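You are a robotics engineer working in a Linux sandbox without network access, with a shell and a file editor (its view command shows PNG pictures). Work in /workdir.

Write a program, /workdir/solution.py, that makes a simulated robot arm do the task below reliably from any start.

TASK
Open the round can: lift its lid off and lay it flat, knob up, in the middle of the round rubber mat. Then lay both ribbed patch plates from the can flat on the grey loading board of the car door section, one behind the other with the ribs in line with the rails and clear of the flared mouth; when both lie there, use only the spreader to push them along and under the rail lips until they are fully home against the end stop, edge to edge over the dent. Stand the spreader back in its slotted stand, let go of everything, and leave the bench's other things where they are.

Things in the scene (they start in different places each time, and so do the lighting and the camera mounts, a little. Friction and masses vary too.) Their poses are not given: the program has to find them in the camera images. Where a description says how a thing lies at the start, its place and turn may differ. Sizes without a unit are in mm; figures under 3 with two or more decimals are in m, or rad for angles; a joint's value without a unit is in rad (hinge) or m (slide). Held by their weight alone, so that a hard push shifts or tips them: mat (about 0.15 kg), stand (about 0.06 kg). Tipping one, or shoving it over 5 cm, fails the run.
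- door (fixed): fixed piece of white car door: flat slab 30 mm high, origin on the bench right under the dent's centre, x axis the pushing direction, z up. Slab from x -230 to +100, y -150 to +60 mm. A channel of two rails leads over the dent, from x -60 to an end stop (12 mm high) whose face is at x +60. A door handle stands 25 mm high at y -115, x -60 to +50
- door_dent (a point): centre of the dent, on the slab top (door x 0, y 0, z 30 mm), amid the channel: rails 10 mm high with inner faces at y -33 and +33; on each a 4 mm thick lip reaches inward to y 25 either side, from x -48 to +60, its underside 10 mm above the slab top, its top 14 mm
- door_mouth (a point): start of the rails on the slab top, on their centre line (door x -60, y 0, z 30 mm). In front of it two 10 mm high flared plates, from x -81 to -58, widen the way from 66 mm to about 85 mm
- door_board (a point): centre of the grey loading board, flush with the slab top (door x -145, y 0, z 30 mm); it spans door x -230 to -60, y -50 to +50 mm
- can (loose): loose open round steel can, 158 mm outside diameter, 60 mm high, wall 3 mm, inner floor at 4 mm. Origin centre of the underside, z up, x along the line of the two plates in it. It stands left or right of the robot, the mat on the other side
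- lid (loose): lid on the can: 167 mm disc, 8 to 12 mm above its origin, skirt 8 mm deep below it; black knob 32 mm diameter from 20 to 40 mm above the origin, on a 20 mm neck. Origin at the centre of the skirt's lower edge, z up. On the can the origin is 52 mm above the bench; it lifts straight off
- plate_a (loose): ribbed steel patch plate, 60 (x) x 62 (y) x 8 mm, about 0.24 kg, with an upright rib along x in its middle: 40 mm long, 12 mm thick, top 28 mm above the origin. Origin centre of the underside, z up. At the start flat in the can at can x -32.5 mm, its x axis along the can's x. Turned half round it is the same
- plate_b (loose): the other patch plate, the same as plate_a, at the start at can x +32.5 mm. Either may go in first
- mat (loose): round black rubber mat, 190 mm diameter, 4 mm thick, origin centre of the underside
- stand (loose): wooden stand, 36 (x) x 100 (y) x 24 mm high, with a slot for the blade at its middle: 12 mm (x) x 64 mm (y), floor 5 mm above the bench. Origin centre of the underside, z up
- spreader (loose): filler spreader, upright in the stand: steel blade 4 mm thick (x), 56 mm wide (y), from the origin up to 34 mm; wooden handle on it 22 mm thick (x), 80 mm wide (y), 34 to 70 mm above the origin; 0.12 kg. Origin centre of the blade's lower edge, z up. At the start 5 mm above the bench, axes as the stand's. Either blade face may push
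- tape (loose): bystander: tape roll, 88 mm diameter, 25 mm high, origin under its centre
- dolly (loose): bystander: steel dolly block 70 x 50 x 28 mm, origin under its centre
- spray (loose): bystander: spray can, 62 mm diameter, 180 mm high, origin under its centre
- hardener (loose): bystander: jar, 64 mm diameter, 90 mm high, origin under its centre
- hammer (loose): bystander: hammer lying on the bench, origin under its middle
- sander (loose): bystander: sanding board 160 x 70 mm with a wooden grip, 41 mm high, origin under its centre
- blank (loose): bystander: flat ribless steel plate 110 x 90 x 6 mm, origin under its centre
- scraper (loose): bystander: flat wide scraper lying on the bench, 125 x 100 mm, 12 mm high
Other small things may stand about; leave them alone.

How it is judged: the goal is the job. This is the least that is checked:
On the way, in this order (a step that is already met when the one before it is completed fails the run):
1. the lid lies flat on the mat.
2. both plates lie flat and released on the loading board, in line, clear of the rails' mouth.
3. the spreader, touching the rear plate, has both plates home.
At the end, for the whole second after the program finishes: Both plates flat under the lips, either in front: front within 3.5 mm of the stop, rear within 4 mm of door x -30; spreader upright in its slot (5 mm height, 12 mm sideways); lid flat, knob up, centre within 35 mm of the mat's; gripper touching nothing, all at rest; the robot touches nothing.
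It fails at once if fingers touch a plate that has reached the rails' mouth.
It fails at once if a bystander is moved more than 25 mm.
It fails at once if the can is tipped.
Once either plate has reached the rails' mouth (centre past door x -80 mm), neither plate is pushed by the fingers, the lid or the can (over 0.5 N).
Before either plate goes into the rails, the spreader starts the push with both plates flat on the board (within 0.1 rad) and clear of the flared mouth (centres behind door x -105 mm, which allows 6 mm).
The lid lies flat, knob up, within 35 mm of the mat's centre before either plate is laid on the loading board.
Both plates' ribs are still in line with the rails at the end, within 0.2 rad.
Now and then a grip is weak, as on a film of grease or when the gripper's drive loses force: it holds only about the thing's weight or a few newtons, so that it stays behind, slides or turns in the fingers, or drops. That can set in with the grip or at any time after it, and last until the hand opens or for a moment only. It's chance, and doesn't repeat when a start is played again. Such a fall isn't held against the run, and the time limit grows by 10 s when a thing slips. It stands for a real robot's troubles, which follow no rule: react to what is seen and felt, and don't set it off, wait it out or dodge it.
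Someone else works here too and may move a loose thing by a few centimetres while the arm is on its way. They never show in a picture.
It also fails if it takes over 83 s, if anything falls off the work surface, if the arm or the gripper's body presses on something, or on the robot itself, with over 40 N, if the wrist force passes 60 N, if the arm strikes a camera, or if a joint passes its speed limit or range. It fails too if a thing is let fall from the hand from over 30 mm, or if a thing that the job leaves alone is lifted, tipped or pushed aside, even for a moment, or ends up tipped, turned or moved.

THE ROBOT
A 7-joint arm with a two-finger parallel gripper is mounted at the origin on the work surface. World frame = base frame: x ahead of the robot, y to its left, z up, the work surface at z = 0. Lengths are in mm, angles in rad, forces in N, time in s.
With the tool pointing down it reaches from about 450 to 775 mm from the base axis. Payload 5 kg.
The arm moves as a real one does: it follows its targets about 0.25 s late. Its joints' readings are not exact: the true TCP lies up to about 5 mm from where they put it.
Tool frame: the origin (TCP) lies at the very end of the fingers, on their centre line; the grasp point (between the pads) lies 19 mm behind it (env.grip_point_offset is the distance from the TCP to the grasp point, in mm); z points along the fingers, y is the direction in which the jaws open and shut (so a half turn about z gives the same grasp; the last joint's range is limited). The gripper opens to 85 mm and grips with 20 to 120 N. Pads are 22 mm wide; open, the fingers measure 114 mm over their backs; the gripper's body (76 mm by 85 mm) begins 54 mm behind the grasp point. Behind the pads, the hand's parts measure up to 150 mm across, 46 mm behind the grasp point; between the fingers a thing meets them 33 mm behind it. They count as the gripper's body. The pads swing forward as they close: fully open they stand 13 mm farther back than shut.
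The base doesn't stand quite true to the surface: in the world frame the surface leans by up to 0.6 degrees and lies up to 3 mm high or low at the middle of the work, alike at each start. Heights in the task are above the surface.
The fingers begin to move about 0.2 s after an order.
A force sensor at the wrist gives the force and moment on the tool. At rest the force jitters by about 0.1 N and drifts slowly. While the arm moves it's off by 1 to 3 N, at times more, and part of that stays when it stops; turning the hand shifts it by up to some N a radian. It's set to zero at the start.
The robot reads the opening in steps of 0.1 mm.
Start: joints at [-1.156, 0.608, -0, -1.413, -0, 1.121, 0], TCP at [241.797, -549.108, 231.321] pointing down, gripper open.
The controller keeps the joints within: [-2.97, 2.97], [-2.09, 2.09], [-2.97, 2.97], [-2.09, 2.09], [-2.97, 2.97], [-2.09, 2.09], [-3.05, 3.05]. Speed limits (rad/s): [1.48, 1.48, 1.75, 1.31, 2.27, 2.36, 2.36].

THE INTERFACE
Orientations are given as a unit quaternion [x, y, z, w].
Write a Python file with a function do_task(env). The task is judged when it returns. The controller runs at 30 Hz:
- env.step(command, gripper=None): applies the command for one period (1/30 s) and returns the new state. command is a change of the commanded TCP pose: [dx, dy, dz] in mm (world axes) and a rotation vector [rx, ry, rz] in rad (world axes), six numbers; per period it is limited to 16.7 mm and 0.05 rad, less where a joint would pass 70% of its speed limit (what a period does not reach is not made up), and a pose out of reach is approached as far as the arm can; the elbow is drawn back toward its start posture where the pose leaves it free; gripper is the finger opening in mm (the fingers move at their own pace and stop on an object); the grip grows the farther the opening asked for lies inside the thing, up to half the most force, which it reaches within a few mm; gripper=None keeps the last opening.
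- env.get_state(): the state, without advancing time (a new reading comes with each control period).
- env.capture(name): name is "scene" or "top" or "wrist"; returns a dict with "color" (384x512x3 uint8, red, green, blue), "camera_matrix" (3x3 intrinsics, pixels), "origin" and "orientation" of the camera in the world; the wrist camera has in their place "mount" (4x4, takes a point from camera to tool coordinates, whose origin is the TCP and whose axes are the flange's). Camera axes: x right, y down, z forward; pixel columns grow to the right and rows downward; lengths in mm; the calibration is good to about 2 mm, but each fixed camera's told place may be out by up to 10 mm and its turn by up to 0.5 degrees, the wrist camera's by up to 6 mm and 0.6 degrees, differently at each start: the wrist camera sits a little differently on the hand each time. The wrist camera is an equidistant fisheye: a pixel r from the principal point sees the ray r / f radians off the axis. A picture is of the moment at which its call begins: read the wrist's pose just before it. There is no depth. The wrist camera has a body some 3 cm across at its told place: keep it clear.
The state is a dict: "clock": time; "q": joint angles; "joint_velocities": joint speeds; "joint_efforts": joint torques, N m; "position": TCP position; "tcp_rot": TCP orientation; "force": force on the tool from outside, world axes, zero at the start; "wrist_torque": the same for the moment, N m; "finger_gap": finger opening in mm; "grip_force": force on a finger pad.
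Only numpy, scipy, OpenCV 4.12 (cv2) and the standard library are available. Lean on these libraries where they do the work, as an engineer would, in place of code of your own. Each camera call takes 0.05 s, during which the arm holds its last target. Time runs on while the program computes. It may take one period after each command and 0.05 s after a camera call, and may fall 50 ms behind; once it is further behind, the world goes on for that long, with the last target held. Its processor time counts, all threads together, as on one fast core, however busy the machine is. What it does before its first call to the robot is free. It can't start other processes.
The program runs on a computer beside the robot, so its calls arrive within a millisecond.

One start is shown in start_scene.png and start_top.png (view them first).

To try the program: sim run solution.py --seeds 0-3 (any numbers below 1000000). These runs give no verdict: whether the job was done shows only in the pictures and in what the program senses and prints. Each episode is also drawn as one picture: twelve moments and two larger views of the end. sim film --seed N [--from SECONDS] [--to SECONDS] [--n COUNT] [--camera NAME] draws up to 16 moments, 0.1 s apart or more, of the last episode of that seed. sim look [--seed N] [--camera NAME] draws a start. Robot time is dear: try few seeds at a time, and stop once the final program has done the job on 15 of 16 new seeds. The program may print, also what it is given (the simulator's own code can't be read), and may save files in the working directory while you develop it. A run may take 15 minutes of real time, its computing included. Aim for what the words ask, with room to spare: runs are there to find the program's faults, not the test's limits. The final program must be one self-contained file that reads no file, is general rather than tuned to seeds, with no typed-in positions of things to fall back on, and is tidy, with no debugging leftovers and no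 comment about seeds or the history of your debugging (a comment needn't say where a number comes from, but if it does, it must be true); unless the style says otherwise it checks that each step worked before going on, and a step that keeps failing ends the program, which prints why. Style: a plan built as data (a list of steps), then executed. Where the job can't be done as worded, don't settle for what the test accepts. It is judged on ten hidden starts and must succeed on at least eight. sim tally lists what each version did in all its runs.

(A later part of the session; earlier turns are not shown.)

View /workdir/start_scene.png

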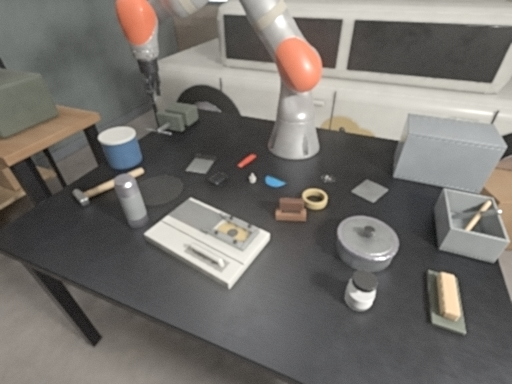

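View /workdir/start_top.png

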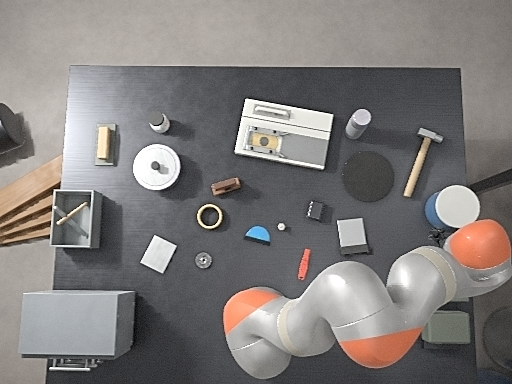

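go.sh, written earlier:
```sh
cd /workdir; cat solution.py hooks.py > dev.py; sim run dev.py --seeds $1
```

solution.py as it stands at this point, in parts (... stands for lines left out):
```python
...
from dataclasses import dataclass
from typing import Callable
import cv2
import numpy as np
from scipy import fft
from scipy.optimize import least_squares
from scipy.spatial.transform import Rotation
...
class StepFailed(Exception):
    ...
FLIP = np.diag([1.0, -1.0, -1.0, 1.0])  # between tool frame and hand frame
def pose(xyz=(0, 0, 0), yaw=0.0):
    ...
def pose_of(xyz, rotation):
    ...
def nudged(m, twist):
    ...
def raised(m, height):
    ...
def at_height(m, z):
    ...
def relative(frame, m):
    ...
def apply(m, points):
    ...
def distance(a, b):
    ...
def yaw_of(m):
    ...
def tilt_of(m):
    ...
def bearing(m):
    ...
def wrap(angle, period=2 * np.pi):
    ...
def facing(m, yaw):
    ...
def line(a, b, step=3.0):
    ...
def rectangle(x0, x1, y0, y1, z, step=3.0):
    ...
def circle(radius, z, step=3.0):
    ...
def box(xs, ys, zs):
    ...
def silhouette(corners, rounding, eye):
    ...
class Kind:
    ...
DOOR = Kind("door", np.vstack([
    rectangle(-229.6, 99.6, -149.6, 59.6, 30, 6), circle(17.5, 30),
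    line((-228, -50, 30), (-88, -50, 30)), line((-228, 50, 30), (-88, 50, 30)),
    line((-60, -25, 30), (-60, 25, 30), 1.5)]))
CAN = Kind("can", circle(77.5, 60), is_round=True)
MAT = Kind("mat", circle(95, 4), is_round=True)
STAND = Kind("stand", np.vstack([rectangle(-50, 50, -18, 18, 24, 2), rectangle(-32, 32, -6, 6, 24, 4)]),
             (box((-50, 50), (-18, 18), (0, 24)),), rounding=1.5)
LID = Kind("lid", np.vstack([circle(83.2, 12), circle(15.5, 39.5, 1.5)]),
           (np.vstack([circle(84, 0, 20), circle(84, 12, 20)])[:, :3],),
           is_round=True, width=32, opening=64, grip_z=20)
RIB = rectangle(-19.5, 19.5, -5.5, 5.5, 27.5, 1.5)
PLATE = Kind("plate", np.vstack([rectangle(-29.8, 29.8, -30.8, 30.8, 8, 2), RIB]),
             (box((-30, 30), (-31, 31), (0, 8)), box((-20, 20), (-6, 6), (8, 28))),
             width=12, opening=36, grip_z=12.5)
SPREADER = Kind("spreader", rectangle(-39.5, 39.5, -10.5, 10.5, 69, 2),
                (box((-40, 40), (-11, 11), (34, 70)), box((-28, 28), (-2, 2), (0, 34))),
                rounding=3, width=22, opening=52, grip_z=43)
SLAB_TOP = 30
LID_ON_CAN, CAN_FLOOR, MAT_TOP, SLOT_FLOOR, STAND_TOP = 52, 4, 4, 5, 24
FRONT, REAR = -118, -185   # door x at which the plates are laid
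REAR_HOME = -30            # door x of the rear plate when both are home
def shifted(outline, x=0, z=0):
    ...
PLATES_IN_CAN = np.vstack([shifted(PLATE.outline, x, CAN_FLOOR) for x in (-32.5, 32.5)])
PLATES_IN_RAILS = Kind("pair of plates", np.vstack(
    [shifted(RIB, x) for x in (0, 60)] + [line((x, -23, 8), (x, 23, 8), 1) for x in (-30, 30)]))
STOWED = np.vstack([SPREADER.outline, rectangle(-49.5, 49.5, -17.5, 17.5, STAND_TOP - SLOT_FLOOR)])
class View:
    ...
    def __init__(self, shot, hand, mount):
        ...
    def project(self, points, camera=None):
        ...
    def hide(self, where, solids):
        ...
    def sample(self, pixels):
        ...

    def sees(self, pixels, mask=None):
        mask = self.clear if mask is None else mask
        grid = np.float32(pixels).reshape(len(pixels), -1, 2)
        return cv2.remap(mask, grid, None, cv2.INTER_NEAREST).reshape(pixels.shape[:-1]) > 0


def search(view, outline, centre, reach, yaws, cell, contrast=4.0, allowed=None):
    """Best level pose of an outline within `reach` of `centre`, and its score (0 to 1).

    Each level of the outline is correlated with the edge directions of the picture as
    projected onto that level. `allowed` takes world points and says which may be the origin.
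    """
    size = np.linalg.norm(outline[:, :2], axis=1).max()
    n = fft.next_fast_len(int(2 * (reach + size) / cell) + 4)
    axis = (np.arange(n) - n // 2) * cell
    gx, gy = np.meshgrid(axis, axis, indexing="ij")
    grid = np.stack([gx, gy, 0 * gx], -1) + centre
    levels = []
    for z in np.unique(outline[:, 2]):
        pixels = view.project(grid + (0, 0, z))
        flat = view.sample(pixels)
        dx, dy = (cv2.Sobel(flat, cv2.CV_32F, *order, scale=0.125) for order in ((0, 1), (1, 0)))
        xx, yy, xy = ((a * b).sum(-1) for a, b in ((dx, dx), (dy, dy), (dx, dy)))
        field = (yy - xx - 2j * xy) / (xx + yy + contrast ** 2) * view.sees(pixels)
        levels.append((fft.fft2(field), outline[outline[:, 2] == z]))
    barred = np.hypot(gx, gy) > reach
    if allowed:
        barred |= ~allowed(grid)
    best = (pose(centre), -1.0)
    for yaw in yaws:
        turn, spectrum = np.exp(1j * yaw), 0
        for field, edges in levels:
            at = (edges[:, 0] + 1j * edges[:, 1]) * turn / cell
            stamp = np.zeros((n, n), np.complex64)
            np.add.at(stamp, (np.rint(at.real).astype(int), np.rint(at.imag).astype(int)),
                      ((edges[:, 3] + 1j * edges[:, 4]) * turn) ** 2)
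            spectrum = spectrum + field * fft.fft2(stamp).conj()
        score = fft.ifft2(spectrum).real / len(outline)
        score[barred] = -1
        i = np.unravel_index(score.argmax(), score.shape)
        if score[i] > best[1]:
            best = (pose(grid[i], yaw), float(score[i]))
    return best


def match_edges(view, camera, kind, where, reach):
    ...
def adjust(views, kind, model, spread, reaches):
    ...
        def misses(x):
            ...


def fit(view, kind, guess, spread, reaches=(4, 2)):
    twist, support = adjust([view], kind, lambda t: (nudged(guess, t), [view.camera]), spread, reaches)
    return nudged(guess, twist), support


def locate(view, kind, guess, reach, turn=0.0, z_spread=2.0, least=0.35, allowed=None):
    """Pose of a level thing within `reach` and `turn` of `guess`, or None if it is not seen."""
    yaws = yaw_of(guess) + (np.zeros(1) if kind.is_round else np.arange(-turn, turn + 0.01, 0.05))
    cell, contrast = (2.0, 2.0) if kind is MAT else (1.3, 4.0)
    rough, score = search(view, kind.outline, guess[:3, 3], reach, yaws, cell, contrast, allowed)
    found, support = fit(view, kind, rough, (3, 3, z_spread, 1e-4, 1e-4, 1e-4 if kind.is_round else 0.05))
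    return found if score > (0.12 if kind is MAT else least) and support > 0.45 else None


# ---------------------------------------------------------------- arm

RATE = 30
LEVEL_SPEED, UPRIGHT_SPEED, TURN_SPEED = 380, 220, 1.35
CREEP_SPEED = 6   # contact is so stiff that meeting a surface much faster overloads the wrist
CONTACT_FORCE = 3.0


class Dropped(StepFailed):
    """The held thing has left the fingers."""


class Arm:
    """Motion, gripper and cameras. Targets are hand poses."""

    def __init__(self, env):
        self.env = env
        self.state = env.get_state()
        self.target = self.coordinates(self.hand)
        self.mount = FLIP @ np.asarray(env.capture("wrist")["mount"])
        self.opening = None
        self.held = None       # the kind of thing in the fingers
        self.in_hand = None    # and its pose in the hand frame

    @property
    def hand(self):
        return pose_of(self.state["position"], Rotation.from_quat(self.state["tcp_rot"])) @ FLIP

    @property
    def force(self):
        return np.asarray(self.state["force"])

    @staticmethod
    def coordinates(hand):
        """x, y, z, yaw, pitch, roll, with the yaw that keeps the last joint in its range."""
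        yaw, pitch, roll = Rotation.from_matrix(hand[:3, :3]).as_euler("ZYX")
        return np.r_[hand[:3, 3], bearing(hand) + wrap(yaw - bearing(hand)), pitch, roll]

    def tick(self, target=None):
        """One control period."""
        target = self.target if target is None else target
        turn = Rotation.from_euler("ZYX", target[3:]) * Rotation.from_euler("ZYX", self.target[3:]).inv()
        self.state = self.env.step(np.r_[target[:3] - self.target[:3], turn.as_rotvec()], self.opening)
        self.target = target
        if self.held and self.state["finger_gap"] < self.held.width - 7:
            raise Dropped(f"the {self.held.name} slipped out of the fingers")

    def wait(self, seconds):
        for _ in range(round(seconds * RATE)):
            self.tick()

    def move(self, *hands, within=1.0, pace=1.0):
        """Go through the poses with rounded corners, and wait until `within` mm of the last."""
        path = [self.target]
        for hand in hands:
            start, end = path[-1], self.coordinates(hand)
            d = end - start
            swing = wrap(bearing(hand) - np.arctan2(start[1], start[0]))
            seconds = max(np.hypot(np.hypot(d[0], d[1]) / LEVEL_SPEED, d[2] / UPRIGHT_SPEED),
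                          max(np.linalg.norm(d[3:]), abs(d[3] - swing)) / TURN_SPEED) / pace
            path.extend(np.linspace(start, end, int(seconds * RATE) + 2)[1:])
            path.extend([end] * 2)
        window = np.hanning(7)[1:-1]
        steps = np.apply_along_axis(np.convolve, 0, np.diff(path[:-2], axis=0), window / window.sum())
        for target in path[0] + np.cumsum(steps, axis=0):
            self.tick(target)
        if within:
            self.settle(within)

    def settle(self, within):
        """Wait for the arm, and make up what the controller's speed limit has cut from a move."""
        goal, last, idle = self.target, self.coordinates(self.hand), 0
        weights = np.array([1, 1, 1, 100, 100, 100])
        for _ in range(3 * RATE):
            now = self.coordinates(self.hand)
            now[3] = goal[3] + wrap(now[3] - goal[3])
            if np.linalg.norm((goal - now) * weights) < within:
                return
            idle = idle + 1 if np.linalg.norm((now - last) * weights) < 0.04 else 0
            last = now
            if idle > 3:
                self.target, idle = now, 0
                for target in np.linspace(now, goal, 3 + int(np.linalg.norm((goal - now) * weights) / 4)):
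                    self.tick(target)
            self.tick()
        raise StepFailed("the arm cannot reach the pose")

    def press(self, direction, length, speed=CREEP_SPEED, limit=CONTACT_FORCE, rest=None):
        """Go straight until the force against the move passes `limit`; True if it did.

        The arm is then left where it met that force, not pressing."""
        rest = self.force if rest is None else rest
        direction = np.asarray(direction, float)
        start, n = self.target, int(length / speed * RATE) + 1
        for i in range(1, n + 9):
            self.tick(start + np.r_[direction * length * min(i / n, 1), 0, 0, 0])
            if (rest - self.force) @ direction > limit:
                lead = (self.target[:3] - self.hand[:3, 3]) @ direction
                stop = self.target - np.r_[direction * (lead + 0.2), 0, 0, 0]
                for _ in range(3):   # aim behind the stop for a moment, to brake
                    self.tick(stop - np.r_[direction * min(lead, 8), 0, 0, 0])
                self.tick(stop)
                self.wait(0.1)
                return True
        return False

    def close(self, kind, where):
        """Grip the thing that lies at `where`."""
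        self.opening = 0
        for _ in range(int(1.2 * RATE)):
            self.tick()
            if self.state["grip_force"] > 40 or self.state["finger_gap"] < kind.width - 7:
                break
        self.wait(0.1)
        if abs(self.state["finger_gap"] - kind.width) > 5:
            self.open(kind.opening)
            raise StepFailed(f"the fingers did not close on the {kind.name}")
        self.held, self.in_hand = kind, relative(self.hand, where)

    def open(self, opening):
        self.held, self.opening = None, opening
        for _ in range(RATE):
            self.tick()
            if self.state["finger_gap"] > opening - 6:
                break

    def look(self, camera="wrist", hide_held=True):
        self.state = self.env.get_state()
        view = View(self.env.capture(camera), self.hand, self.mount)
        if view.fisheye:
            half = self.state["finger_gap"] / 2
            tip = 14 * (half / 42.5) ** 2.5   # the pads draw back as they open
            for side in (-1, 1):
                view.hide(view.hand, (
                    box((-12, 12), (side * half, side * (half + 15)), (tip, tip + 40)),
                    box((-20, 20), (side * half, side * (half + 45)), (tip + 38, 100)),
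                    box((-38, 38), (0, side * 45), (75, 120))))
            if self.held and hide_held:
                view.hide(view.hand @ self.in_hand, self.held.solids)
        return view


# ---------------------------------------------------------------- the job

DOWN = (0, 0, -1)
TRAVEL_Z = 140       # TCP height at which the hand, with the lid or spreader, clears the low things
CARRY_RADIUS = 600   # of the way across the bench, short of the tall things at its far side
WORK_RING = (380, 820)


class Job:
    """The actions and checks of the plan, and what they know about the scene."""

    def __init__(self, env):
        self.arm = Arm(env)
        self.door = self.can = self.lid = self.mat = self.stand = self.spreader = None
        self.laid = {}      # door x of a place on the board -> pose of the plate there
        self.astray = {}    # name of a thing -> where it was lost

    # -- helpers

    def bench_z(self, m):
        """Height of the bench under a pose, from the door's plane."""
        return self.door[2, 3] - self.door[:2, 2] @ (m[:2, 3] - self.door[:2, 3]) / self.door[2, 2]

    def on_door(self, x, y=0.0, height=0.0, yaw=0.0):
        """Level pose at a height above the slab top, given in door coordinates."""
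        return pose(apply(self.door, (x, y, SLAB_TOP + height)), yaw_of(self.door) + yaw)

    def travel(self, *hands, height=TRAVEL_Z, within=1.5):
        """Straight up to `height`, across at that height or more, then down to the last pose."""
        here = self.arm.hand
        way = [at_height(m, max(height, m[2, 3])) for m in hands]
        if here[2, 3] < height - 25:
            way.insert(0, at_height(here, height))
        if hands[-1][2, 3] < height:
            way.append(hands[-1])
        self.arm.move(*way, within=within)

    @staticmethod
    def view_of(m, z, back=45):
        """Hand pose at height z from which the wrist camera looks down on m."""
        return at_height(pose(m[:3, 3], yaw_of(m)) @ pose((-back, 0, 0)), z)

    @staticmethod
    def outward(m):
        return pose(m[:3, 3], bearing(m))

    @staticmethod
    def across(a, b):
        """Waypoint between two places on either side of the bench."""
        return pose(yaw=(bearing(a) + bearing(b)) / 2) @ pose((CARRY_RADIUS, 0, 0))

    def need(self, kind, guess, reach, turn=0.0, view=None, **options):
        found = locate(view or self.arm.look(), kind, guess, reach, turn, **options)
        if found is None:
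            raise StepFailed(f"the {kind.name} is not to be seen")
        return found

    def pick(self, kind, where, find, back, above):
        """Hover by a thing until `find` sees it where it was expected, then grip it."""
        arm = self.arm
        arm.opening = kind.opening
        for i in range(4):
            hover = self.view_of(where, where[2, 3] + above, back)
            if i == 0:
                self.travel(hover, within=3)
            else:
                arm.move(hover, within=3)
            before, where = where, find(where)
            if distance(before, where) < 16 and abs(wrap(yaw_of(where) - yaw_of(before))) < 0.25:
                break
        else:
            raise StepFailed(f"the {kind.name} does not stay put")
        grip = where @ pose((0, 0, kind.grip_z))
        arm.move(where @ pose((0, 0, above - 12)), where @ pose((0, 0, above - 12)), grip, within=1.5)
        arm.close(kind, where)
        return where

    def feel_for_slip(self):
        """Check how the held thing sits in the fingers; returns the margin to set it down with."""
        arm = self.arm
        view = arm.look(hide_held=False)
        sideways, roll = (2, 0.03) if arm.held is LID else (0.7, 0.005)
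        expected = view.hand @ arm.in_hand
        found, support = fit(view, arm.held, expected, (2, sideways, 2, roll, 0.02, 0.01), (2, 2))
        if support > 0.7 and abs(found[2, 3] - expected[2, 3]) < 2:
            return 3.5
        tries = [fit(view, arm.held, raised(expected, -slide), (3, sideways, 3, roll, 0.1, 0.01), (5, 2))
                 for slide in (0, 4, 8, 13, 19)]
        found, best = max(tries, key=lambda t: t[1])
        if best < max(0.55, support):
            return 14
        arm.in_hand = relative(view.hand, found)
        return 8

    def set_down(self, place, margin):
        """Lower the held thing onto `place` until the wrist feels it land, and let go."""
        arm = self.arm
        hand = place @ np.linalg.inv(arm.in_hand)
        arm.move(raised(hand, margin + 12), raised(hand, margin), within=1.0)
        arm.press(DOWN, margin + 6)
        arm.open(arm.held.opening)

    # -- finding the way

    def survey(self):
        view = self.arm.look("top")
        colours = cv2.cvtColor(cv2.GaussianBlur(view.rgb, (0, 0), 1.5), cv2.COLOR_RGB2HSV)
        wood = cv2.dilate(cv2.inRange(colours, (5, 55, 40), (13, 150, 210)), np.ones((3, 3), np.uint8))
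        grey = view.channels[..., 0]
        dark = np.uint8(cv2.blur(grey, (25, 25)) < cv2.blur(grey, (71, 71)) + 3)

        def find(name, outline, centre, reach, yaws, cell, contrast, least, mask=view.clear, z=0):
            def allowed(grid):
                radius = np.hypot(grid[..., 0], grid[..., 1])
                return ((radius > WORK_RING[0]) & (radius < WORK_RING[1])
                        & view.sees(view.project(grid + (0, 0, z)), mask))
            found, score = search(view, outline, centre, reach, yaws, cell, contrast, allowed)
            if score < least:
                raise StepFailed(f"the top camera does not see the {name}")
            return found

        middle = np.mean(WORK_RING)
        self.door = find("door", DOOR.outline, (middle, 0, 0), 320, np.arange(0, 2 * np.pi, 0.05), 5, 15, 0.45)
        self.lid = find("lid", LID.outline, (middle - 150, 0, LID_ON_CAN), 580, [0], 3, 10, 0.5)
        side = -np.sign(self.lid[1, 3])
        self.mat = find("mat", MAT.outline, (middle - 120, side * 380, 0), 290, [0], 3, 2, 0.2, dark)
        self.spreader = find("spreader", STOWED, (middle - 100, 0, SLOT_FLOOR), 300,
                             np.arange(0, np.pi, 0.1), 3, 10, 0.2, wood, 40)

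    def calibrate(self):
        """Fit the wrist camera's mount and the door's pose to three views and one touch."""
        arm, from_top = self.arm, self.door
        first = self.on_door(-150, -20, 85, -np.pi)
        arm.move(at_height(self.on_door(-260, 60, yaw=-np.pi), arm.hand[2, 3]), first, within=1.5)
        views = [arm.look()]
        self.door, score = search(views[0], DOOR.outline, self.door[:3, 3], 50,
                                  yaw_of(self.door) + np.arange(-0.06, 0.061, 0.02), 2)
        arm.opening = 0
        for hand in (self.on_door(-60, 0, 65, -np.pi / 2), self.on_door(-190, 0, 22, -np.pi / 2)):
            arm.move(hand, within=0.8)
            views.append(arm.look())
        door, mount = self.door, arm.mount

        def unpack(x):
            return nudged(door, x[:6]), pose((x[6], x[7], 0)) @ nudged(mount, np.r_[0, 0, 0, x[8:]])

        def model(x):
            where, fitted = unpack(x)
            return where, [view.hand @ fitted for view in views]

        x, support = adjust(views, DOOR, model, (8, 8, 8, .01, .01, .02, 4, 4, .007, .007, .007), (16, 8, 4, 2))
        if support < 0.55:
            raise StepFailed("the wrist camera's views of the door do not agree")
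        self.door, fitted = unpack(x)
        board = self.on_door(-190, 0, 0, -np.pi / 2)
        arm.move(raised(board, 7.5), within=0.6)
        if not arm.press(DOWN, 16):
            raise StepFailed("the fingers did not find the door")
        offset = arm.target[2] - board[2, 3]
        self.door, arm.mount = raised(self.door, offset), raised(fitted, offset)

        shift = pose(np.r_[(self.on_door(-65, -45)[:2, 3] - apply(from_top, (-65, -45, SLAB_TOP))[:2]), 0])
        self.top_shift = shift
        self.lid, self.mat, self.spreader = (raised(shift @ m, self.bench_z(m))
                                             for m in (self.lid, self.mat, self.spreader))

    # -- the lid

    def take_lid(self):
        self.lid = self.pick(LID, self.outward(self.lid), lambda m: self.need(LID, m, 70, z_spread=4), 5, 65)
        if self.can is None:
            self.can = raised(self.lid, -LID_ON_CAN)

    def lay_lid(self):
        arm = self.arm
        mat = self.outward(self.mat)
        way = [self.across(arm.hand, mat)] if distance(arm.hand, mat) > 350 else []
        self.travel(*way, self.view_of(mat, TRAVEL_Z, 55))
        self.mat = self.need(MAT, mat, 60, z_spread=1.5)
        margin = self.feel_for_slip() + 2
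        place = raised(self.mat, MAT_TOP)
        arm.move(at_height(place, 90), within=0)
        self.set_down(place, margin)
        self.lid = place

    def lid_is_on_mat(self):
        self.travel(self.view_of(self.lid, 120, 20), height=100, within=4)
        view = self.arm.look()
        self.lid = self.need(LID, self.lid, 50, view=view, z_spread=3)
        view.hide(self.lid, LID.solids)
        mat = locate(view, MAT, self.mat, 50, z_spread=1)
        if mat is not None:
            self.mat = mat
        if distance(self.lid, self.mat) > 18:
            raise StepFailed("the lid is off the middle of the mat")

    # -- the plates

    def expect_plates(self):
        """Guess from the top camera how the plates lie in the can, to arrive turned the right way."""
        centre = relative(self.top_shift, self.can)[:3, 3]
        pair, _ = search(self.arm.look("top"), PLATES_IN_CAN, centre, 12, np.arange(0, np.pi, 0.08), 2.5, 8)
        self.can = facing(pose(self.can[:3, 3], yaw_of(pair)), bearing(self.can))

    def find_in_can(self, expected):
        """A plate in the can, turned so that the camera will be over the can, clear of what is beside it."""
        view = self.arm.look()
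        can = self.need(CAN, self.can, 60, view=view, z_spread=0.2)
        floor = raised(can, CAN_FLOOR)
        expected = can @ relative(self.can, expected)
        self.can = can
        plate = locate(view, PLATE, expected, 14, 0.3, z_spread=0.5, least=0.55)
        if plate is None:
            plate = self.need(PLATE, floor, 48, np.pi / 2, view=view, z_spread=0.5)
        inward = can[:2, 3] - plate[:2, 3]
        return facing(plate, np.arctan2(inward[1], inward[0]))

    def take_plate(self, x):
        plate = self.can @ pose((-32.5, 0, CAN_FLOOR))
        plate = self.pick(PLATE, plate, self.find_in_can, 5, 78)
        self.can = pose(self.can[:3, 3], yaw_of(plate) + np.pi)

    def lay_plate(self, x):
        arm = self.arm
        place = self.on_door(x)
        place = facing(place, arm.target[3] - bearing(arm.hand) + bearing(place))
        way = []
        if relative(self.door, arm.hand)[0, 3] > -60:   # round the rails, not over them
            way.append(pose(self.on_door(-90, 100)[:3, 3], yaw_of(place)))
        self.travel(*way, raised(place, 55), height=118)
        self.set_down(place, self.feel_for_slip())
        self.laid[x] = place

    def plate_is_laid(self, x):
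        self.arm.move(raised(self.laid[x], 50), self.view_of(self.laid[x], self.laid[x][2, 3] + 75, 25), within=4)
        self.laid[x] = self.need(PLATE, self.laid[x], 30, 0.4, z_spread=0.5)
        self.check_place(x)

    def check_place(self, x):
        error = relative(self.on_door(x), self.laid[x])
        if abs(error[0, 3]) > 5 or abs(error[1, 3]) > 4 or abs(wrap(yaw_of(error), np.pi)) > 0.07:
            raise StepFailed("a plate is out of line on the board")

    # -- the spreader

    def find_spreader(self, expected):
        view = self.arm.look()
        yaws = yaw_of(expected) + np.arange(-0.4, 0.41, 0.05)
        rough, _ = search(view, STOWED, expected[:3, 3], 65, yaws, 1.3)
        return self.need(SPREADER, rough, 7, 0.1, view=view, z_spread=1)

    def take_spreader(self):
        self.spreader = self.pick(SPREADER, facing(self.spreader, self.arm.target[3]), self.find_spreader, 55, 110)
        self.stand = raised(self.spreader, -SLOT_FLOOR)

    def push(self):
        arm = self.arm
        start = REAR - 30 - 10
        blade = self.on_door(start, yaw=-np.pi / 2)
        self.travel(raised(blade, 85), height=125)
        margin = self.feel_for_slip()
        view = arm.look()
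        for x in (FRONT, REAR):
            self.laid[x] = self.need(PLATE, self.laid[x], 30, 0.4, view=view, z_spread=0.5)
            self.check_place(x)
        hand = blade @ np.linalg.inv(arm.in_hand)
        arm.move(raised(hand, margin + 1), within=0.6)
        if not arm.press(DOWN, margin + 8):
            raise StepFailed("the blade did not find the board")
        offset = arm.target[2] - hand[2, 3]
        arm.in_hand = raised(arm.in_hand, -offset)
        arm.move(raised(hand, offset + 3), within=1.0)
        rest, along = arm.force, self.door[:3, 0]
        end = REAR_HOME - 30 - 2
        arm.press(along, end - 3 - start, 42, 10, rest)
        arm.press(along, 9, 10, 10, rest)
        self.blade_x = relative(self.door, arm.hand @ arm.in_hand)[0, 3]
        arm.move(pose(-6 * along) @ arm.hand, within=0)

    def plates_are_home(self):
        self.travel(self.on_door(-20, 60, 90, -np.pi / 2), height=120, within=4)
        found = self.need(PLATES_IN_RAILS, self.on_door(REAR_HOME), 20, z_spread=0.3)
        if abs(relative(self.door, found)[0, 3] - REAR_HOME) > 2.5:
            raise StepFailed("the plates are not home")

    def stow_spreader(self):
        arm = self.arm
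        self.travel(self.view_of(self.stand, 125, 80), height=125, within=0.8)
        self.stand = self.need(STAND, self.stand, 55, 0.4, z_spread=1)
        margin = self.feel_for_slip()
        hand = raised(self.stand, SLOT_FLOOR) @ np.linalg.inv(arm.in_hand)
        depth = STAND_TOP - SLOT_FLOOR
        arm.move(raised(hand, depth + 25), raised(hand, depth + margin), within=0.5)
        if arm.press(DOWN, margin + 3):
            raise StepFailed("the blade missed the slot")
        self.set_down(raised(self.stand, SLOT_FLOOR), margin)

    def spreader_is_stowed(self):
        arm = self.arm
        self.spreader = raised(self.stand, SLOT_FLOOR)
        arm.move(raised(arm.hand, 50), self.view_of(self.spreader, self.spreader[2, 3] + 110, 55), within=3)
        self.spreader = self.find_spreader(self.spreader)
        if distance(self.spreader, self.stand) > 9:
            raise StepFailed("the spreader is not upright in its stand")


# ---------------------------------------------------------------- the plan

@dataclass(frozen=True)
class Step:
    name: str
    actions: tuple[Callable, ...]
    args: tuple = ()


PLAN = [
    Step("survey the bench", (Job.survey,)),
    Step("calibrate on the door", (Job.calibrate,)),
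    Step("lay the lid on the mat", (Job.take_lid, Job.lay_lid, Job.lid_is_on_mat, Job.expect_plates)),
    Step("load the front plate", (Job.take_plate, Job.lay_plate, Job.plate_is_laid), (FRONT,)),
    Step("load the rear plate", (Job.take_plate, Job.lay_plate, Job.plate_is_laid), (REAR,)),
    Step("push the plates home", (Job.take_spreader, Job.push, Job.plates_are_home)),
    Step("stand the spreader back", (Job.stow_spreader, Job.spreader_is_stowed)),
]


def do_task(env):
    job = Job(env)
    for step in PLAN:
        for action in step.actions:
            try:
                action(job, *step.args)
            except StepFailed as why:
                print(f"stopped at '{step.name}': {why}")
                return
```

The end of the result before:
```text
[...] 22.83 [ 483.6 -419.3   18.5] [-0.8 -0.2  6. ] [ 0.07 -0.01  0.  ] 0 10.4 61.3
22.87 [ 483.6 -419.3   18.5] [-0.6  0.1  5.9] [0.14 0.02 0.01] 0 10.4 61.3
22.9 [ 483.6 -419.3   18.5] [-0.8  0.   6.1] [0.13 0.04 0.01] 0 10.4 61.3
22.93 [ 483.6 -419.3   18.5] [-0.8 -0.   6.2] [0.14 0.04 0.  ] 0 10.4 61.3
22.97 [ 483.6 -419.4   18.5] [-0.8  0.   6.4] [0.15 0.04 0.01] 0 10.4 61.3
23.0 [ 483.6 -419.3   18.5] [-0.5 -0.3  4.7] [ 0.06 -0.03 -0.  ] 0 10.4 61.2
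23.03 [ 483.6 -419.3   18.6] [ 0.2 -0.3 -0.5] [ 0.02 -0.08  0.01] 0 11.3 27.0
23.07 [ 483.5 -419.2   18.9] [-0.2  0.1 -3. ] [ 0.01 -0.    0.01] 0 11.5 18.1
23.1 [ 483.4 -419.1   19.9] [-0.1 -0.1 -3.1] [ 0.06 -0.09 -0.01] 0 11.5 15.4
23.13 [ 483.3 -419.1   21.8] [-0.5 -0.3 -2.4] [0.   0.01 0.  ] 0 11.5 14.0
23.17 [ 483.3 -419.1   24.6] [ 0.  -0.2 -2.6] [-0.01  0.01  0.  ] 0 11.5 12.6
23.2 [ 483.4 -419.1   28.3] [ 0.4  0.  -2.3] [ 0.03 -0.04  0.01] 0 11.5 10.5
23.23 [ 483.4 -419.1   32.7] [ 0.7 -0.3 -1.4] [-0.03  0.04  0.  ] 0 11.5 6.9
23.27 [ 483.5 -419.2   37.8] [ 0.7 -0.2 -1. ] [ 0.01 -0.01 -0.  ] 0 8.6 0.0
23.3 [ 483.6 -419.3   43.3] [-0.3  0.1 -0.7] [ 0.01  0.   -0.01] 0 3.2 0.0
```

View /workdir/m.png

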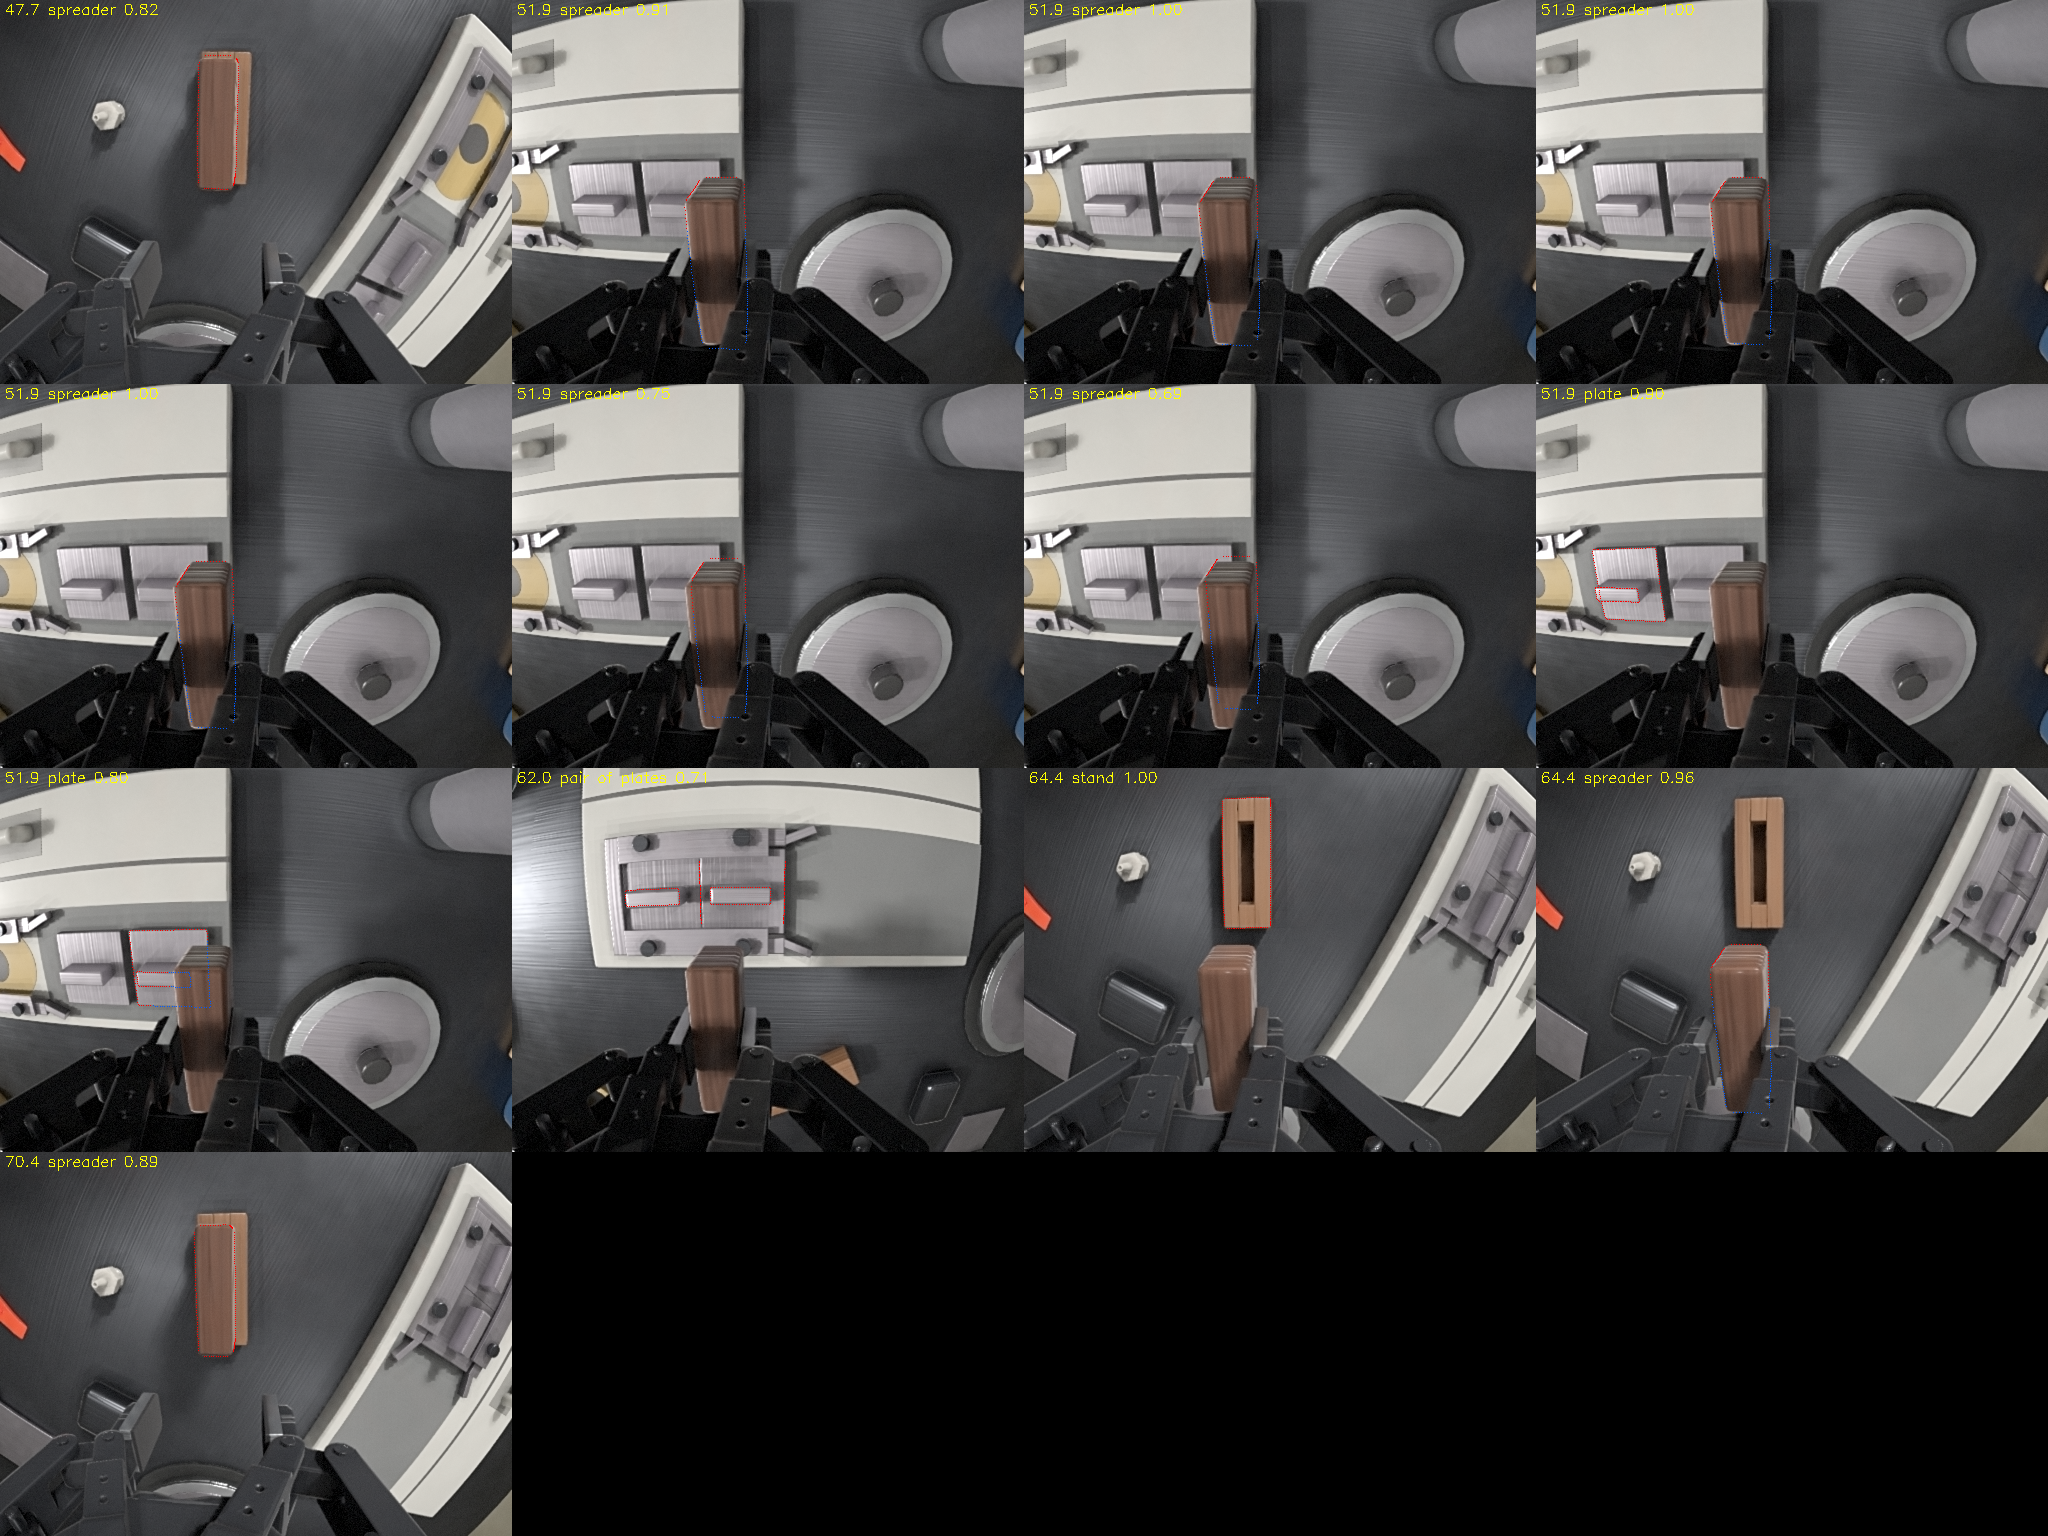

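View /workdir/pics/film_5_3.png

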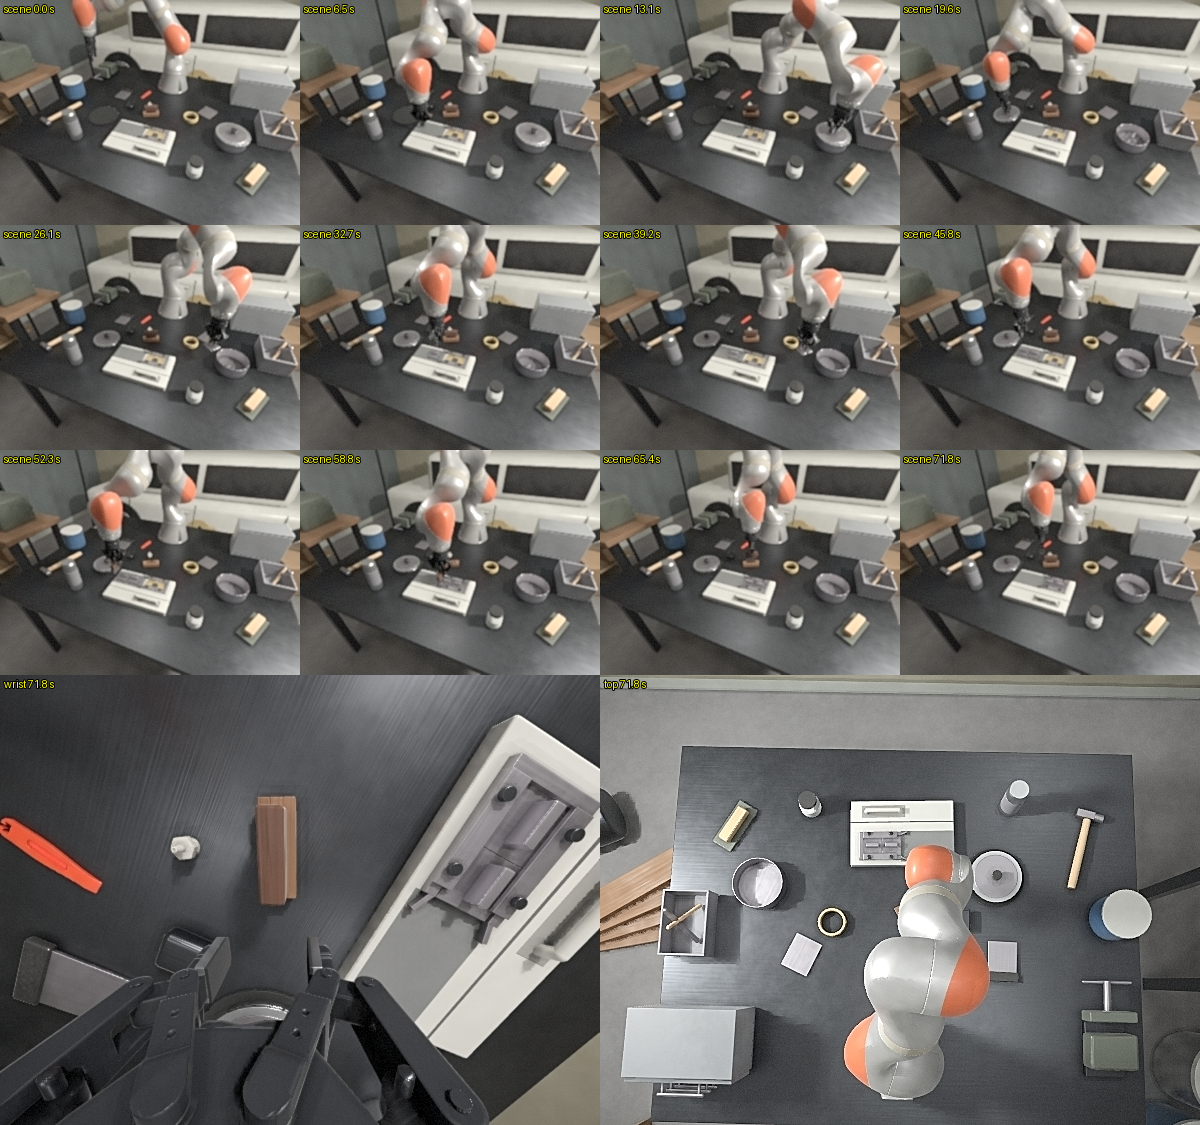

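```bash
cd /workdir; python3 - <<'E'
s=open('solution.py').read()
def rep(a,b,n=1):
    global s
    assert s.count(a)==n,(a,s.count(a))
    s=s.replace(a,b)
# search in any plane
rep('''def search(view, outline, centre, reach, yaws, cell, contrast=4.0, allowed=None):
    """Best level pose of an outline within `reach` of `centre`, and its score (0 to 1).
''','''def search(view, outline, centre, reach, yaws, cell, contrast=4.0, allowed=None, lean=(0, 0, 0)):
    """Best pose of an outline within `reach` of `centre`, and its score (0 to 1).

    The outline lies in a level plane, or in one tipped by the rotation vector `lean`.''')
rep('''    grid = np.stack([gx, gy, 0 * gx], -1) + centre
''','''    plane = pose_of(centre, Rotation.from_rotvec(lean))
    grid = apply(plane, np.stack([gx, gy, 0 * gx], -1))
''')
rep("view.project(grid + (0, 0, z))\n        flat","view.project(grid + z * plane[:3, 2])\n        flat")
rep("best = (pose(grid[i], yaw), float(score[i]))","best = (plane @ pose((gx[i], gy[i], 0), yaw), float(score[i]))")
rep("z_spread=2.0, least=0.35, allowed=None):","z_spread=2.0, least=0.35):")
rep("yaws, cell, contrast, allowed)\n    found, support","yaws, cell, contrast)\n    found, support")
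rep('''

# ---------------------------------------------------------------- arm
''','''

def locate_fallen(view, kind, near, reach, heights):
    """Pose of a thing that may lean and lie at about any of the `heights`, or None."""
    yaws = [yaw_of(near)] if kind.is_round else yaw_of(near) + np.arange(-np.pi / 2, np.pi / 2, 0.12)
    leans = [(0, 0, 0)] + [(0.32 * np.cos(a), 0.32 * np.sin(a), 0) for a in np.arange(6) * np.pi / 3]
    rough = [search(view, kind.outline, (*near[:2, 3], z), reach, yaws, 2.4, 6, lean=lean)
             for z in heights for lean in leans]
    rough.sort(key=lambda r: -r[1])
    spread = (4, 4, 8, 0.15, 0.15, 1e-4 if kind.is_round else 0.08)
    fits = [(*fit(view, kind, m, spread, (6, 3, 2)), score) for m, score in rough[:5] if score > 0.3]
    fits = [(m, support + score / 2) for m, support, score in fits if support > 0.6]
    return max(fits, key=lambda f: f[1])[0] if fits else None


# ---------------------------------------------------------------- arm
''')
rep('''        self.astray = {}    # name of a thing -> where it was lost
''','''        self.astray = {}    # name of a thing -> where it was lost
        self.top_shift = None   # from the top camera's picture of the bench to the arm's
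        self.blade_x = None     # door x that the blade has pushed to
''')
a=s.index("    def pick(self");b=s.index("    def set_down")
s=s[:a]+'''    def pick(self, kind, where, find, back, above, careful=False):
        """Hover by a thing until `find` sees it where it was expected, then grip it."""
        arm = self.arm
        arm.opening = kind.opening
        for i in range(4):
            hover = self.view_of(where, where[2, 3] + above, back)
            if i == 0 and distance(arm.hand, hover) > 70:
                self.travel(hover, within=3)
            else:
                arm.move(hover, within=3)
            before, where = where, find(where)
            if distance(before, where) < 16 and abs(wrap(yaw_of(where) - yaw_of(before))) < 0.25:
                break
        else:
            raise StepFailed(f"the {kind.name} does not stay put")
        over = where @ pose((0, 0, above - 12))
        arm.move(over, over, where @ pose((0, 0, kind.grip_z + 6 * careful)), within=1.5)
        if careful and arm.press(-where[:3, 2], 6):
            arm.move(arm.hand @ pose((0, 0, 3)))
        arm.close(kind, where)
        return where

    def pick_fallen(self, kind, floors):
        """Find and grip a thing that slipped and now lies about one of the `floors` above the bench."""
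        lost = self.astray[kind.name]
        self.arm.opening = kind.opening
        self.travel(self.view_of(lost, 165), height=120, within=3)

        def find(near, reach=30, heights=None):
            view = self.arm.look()
            for plate in self.laid.values():
                view.hide(plate, PLATE.solids)
            found = locate_fallen(view, kind, near, reach, heights or [near[2, 3]])
            if found is None:
                raise StepFailed(f"the fallen {kind.name} is not to be seen, or not the right way up")
            if kind is PLATE:
                self.check_clear_of_rails(found)
            return self.plumb(found, kind)

        where = find(lost, 120, [self.bench_z(lost) + z for z in floors])
        self.pick(kind, where, find, 15, 80, careful=True)
        del self.astray[kind.name]

    @staticmethod
    def plumb(m, kind):
        """m without a lean too slight to be told from level."""
        return pose(m[:3, 3], yaw_of(m)) if tilt_of(m) < 0.07 else m

    def feel_for_slip(self):
        """Check how the held thing sits in the fingers; returns the margin to set it down with."""
        arm = self.arm
        view = arm.look(hide_held=False)
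        sideways, roll = (2, 0.03) if arm.held is LID else (0.7, 0.005)
        expected = view.hand @ arm.in_hand
        found, support = fit(view, arm.held, expected, (2, sideways, 1.5, roll, 0.02, 0.01), (2, 2))
        sunk = expected[2, 3] - found[2, 3]
        if support > 0.75 and abs(sunk) < 3.5:
            arm.in_hand[:2, 3] = relative(view.hand, found)[:2, 3]
            return max(3.5, sunk + 2)
        tries = [fit(view, arm.held, raised(expected, -slide), (3, sideways, 3, roll, 0.1, 0.01), (5, 2))
                 for slide in (0, 4, 8, 13, 19)]
        found, best = max(tries, key=lambda t: t[1])
        if best < max(0.55, support):
            return 14
        arm.in_hand = relative(view.hand, found)
        return 8

    def note_loss(self):
        """Remember where the held thing was when it slipped out."""
        arm = self.arm
        self.astray[arm.held.name] = arm.hand @ arm.in_hand
        arm.opening, arm.held = arm.held.opening, None

    def stayed_behind(self, kind, place):
        """True unless the thing was lost on the way from `place`."""
        lost = self.astray.get(kind.name)
        return lost is None or (distance(lost, place) < 8 and lost[2, 3] - place[2, 3] < 45)

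'''+s[b:]
rep("return self.plumb(found, kind)","return pose(found[:3, 3], yaw_of(found)) if tilt_of(found) < 0.07 else found")
a=s.index("    @staticmethod\n    def plumb");b=s.index("    def feel_for_slip");s=s[:a]+s[b:]
a=s.index("    def take_lid");b=s.index("    def lay_lid")
s=s[:a]+'''    def take_lid(self):
        if self.arm.held is LID:
            return
        if not self.stayed_behind(LID, self.lid):
            return self.pick_fallen(LID, (2, 20, 38, 55))
        self.astray.pop(LID.name, None)
        self.lid = self.pick(LID, self.outward(self.lid), lambda m: self.need(LID, m, 70, z_spread=4), 5, 65)
        if self.can is None:
            self.can = raised(self.lid, -LID_ON_CAN)

'''+s[b:]
a=s.index("    def take_plate");b=s.index("    def plate_is_laid")
s=s[:a]+'''    def take_plate(self, x):
        if self.arm.held is PLATE:
            return
        if x in self.laid:
            self.astray[PLATE.name] = self.laid.pop(x)
        elif self.stayed_behind(PLATE, self.plate):
            self.astray.pop(PLATE.name, None)
            self.plate = self.pick(PLATE, self.plate, self.find_in_can, 5, 78)
            return
        self.pick_fallen(PLATE, (3, 17, 31))

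    def lay_plate(self, x):
        arm = self.arm
        next_plate = self.can @ pose(yaw=np.pi) @ relative(self.can, self.plate)
        turn = arm.target[3] - bearing(arm.hand)
        if x == FRONT:   # turn toward the grip on the other plate
            turn = (turn + wrap(yaw_of(next_plate) - bearing(next_plate))) / 2
        place = self.on_door(x)
        place = facing(place, turn + bearing(place))
        way = []
        if relative(self.door, arm.hand)[0, 3] > -60:   # round the rails, not over them
            way.append(pose(self.on_door(-90, 100)[:3, 3], yaw_of(place)))
        self.travel(*way, raised(place, 55), height=118)
        self.set_down(place, self.feel_for_slip())
        self.laid[x] = place

    def check_clear_of_rails(self, plate):
        x, y, z = relative(self.door, plate)[:3, 3]
        if -85 < x < 70 and abs(y) < 50 and z > SLAB_TOP - 10:
            raise StepFailed("a plate lies at the rails, where the fingers may not touch it")

'''+s[b:]
rep('''        self.laid[x] = self.need(PLATE, self.laid[x], 30, 0.4, z_spread=0.5)
        self.check_place(x)

    def check_place''','''        self.laid[x] = self.need(PLATE, self.laid[x], 30, 0.4, z_spread=0.5)
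        self.check_place(x)
        self.plate = self.can @ pose(yaw=np.pi) @ relative(self.can, self.plate)

    def check_place''')
rep('''bearing(self.can))

    def find_in_can''','''bearing(self.can))
        self.plate = self.can @ pose((-32.5, 0, CAN_FLOOR))

    def find_in_can''')
rep("self.door = self.can = self.lid =","self.door = self.can = self.plate = self.lid =")
rep('''    def take_spreader(self):
''','''    def take_spreader(self):
        if self.arm.held is SPREADER:
            return
        self.astray.pop(SPREADER.name, None)
''')
rep("(Job.stow_spreader,","(Job.take_spreader, Job.stow_spreader,")
a=s.index("def do_task")
s=s[:a]+'''ATTEMPTS = 4


def run(job, step):
    """Do a step, starting it over after a failure. Returns why it kept failing, or None."""
    for _ in range(ATTEMPTS):
        try:
            for action in step.actions:
                action(job, *step.args)
            return None
        except StepFailed as failure:
            why = failure
            print(f"{step.name}: {why}")
            if isinstance(why, Dropped):
                job.note_loss()
    return why


def do_task(env):
    job = Job(env)
    for step in PLAN:
        why = run(job, step)
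        if why:
            print(f"gave up trying to {step.name}: {why}")
            return
    print("job done")
'''
open('solution.py','w').write(s)
E
rm data/run_*; sh go.sh 4-11
```

```text
seed 4: ran (66.26 s, 0.31 s of it while the program computed)
  peaks (forces smoothed over 0.04 s; joint_speed as a share of its limit): {'wrist_N': 23.93, 'joint_speed': 0.69}
  printed:
    job done
    tag 16246 t=64.8
seed 5: ran (68.7 s, 0.32 s of it while the program computed)
  peaks (forces smoothed over 0.04 s; joint_speed as a share of its limit): {'wrist_N': 25.61, 'joint_speed': 0.68}
  printed:
    job done
    tag 17266 t=67.3
seed 6: ran (63.54 s, 0.29 s of it while the program computed)
  peaks (forces smoothed over 0.04 s; joint_speed as a share of its limit): {'wrist_N': 26.37, 'joint_speed': 0.69}
  printed:
    job done
    tag 19804 t=62.1
seed 7: ran (71.97 s, 0.3 s of it while the program computed)
  peaks (forces smoothed over 0.04 s; joint_speed as a share of its limit): {'wrist_N': 24.99, 'joint_speed': 0.7}
  printed:
    push the plates home: the spreader slipped out of the fingers
    job done
    tag 15645 t=70.5
seed 8: ran (71.07 s, 0.27 s of it while the program computed)
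  peaks (forces smoothed over 0.04 s; joint_speed as a share of its limit): {'wrist_N': 29.54, 'joint_speed': 0.69}; upsets: ['mat was moved 16 mm at 14.9 s']
  printed:
    load the rear plate: the plate slipped out of the fingers
    job done
    tag 19453 t=69.7
seed 9: ran (64.69 s, 0.31 s of it while the program computed)
  peaks (forces smoothed over 0.04 s; joint_speed as a share of its limit): {'wrist_N': 14.34, 'joint_speed': 0.65}; upsets: ['mat was moved 22 mm at 14.2 s']
  printed:
    job done
    tag 17554 t=63.3
seed 10: ran (63.18 s, 0.23 s of it while the program computed)
  peaks (forces smoothed over 0.04 s; joint_speed as a share of its limit): {'wrist_N': 28.35, 'joint_speed': 0.68}
  printed:
    job done
    tag 19973 t=61.8
seed 11: ran (64.11 s, 0.26 s of it while the program computed)
  peaks (forces smoothed over 0.04 s; joint_speed as a share of its limit): {'wrist_N': 30.44, 'joint_speed': 0.65}
  printed:
    job done
    tag 16740 t=62.7
seed 4 drawn, picture: /workdir/pics/film_13_4.png
seed 5 drawn, picture: /workdir/pics/film_13_5.png
seed 6 drawn, picture: /workdir/pics/film_13_6.png
seed 7 drawn, picture: /workdir/pics/film_13_7.png
seed 8 drawn, picture: /workdir/pics/film_13_8.png
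seed 9 drawn, picture: /workdir/pics/film_13_9.png
seed 10 drawn, picture: /workdir/pics/film_13_10.png
seed 11 drawn, picture: /workdir/pics/film_13_11.png
8 run
```

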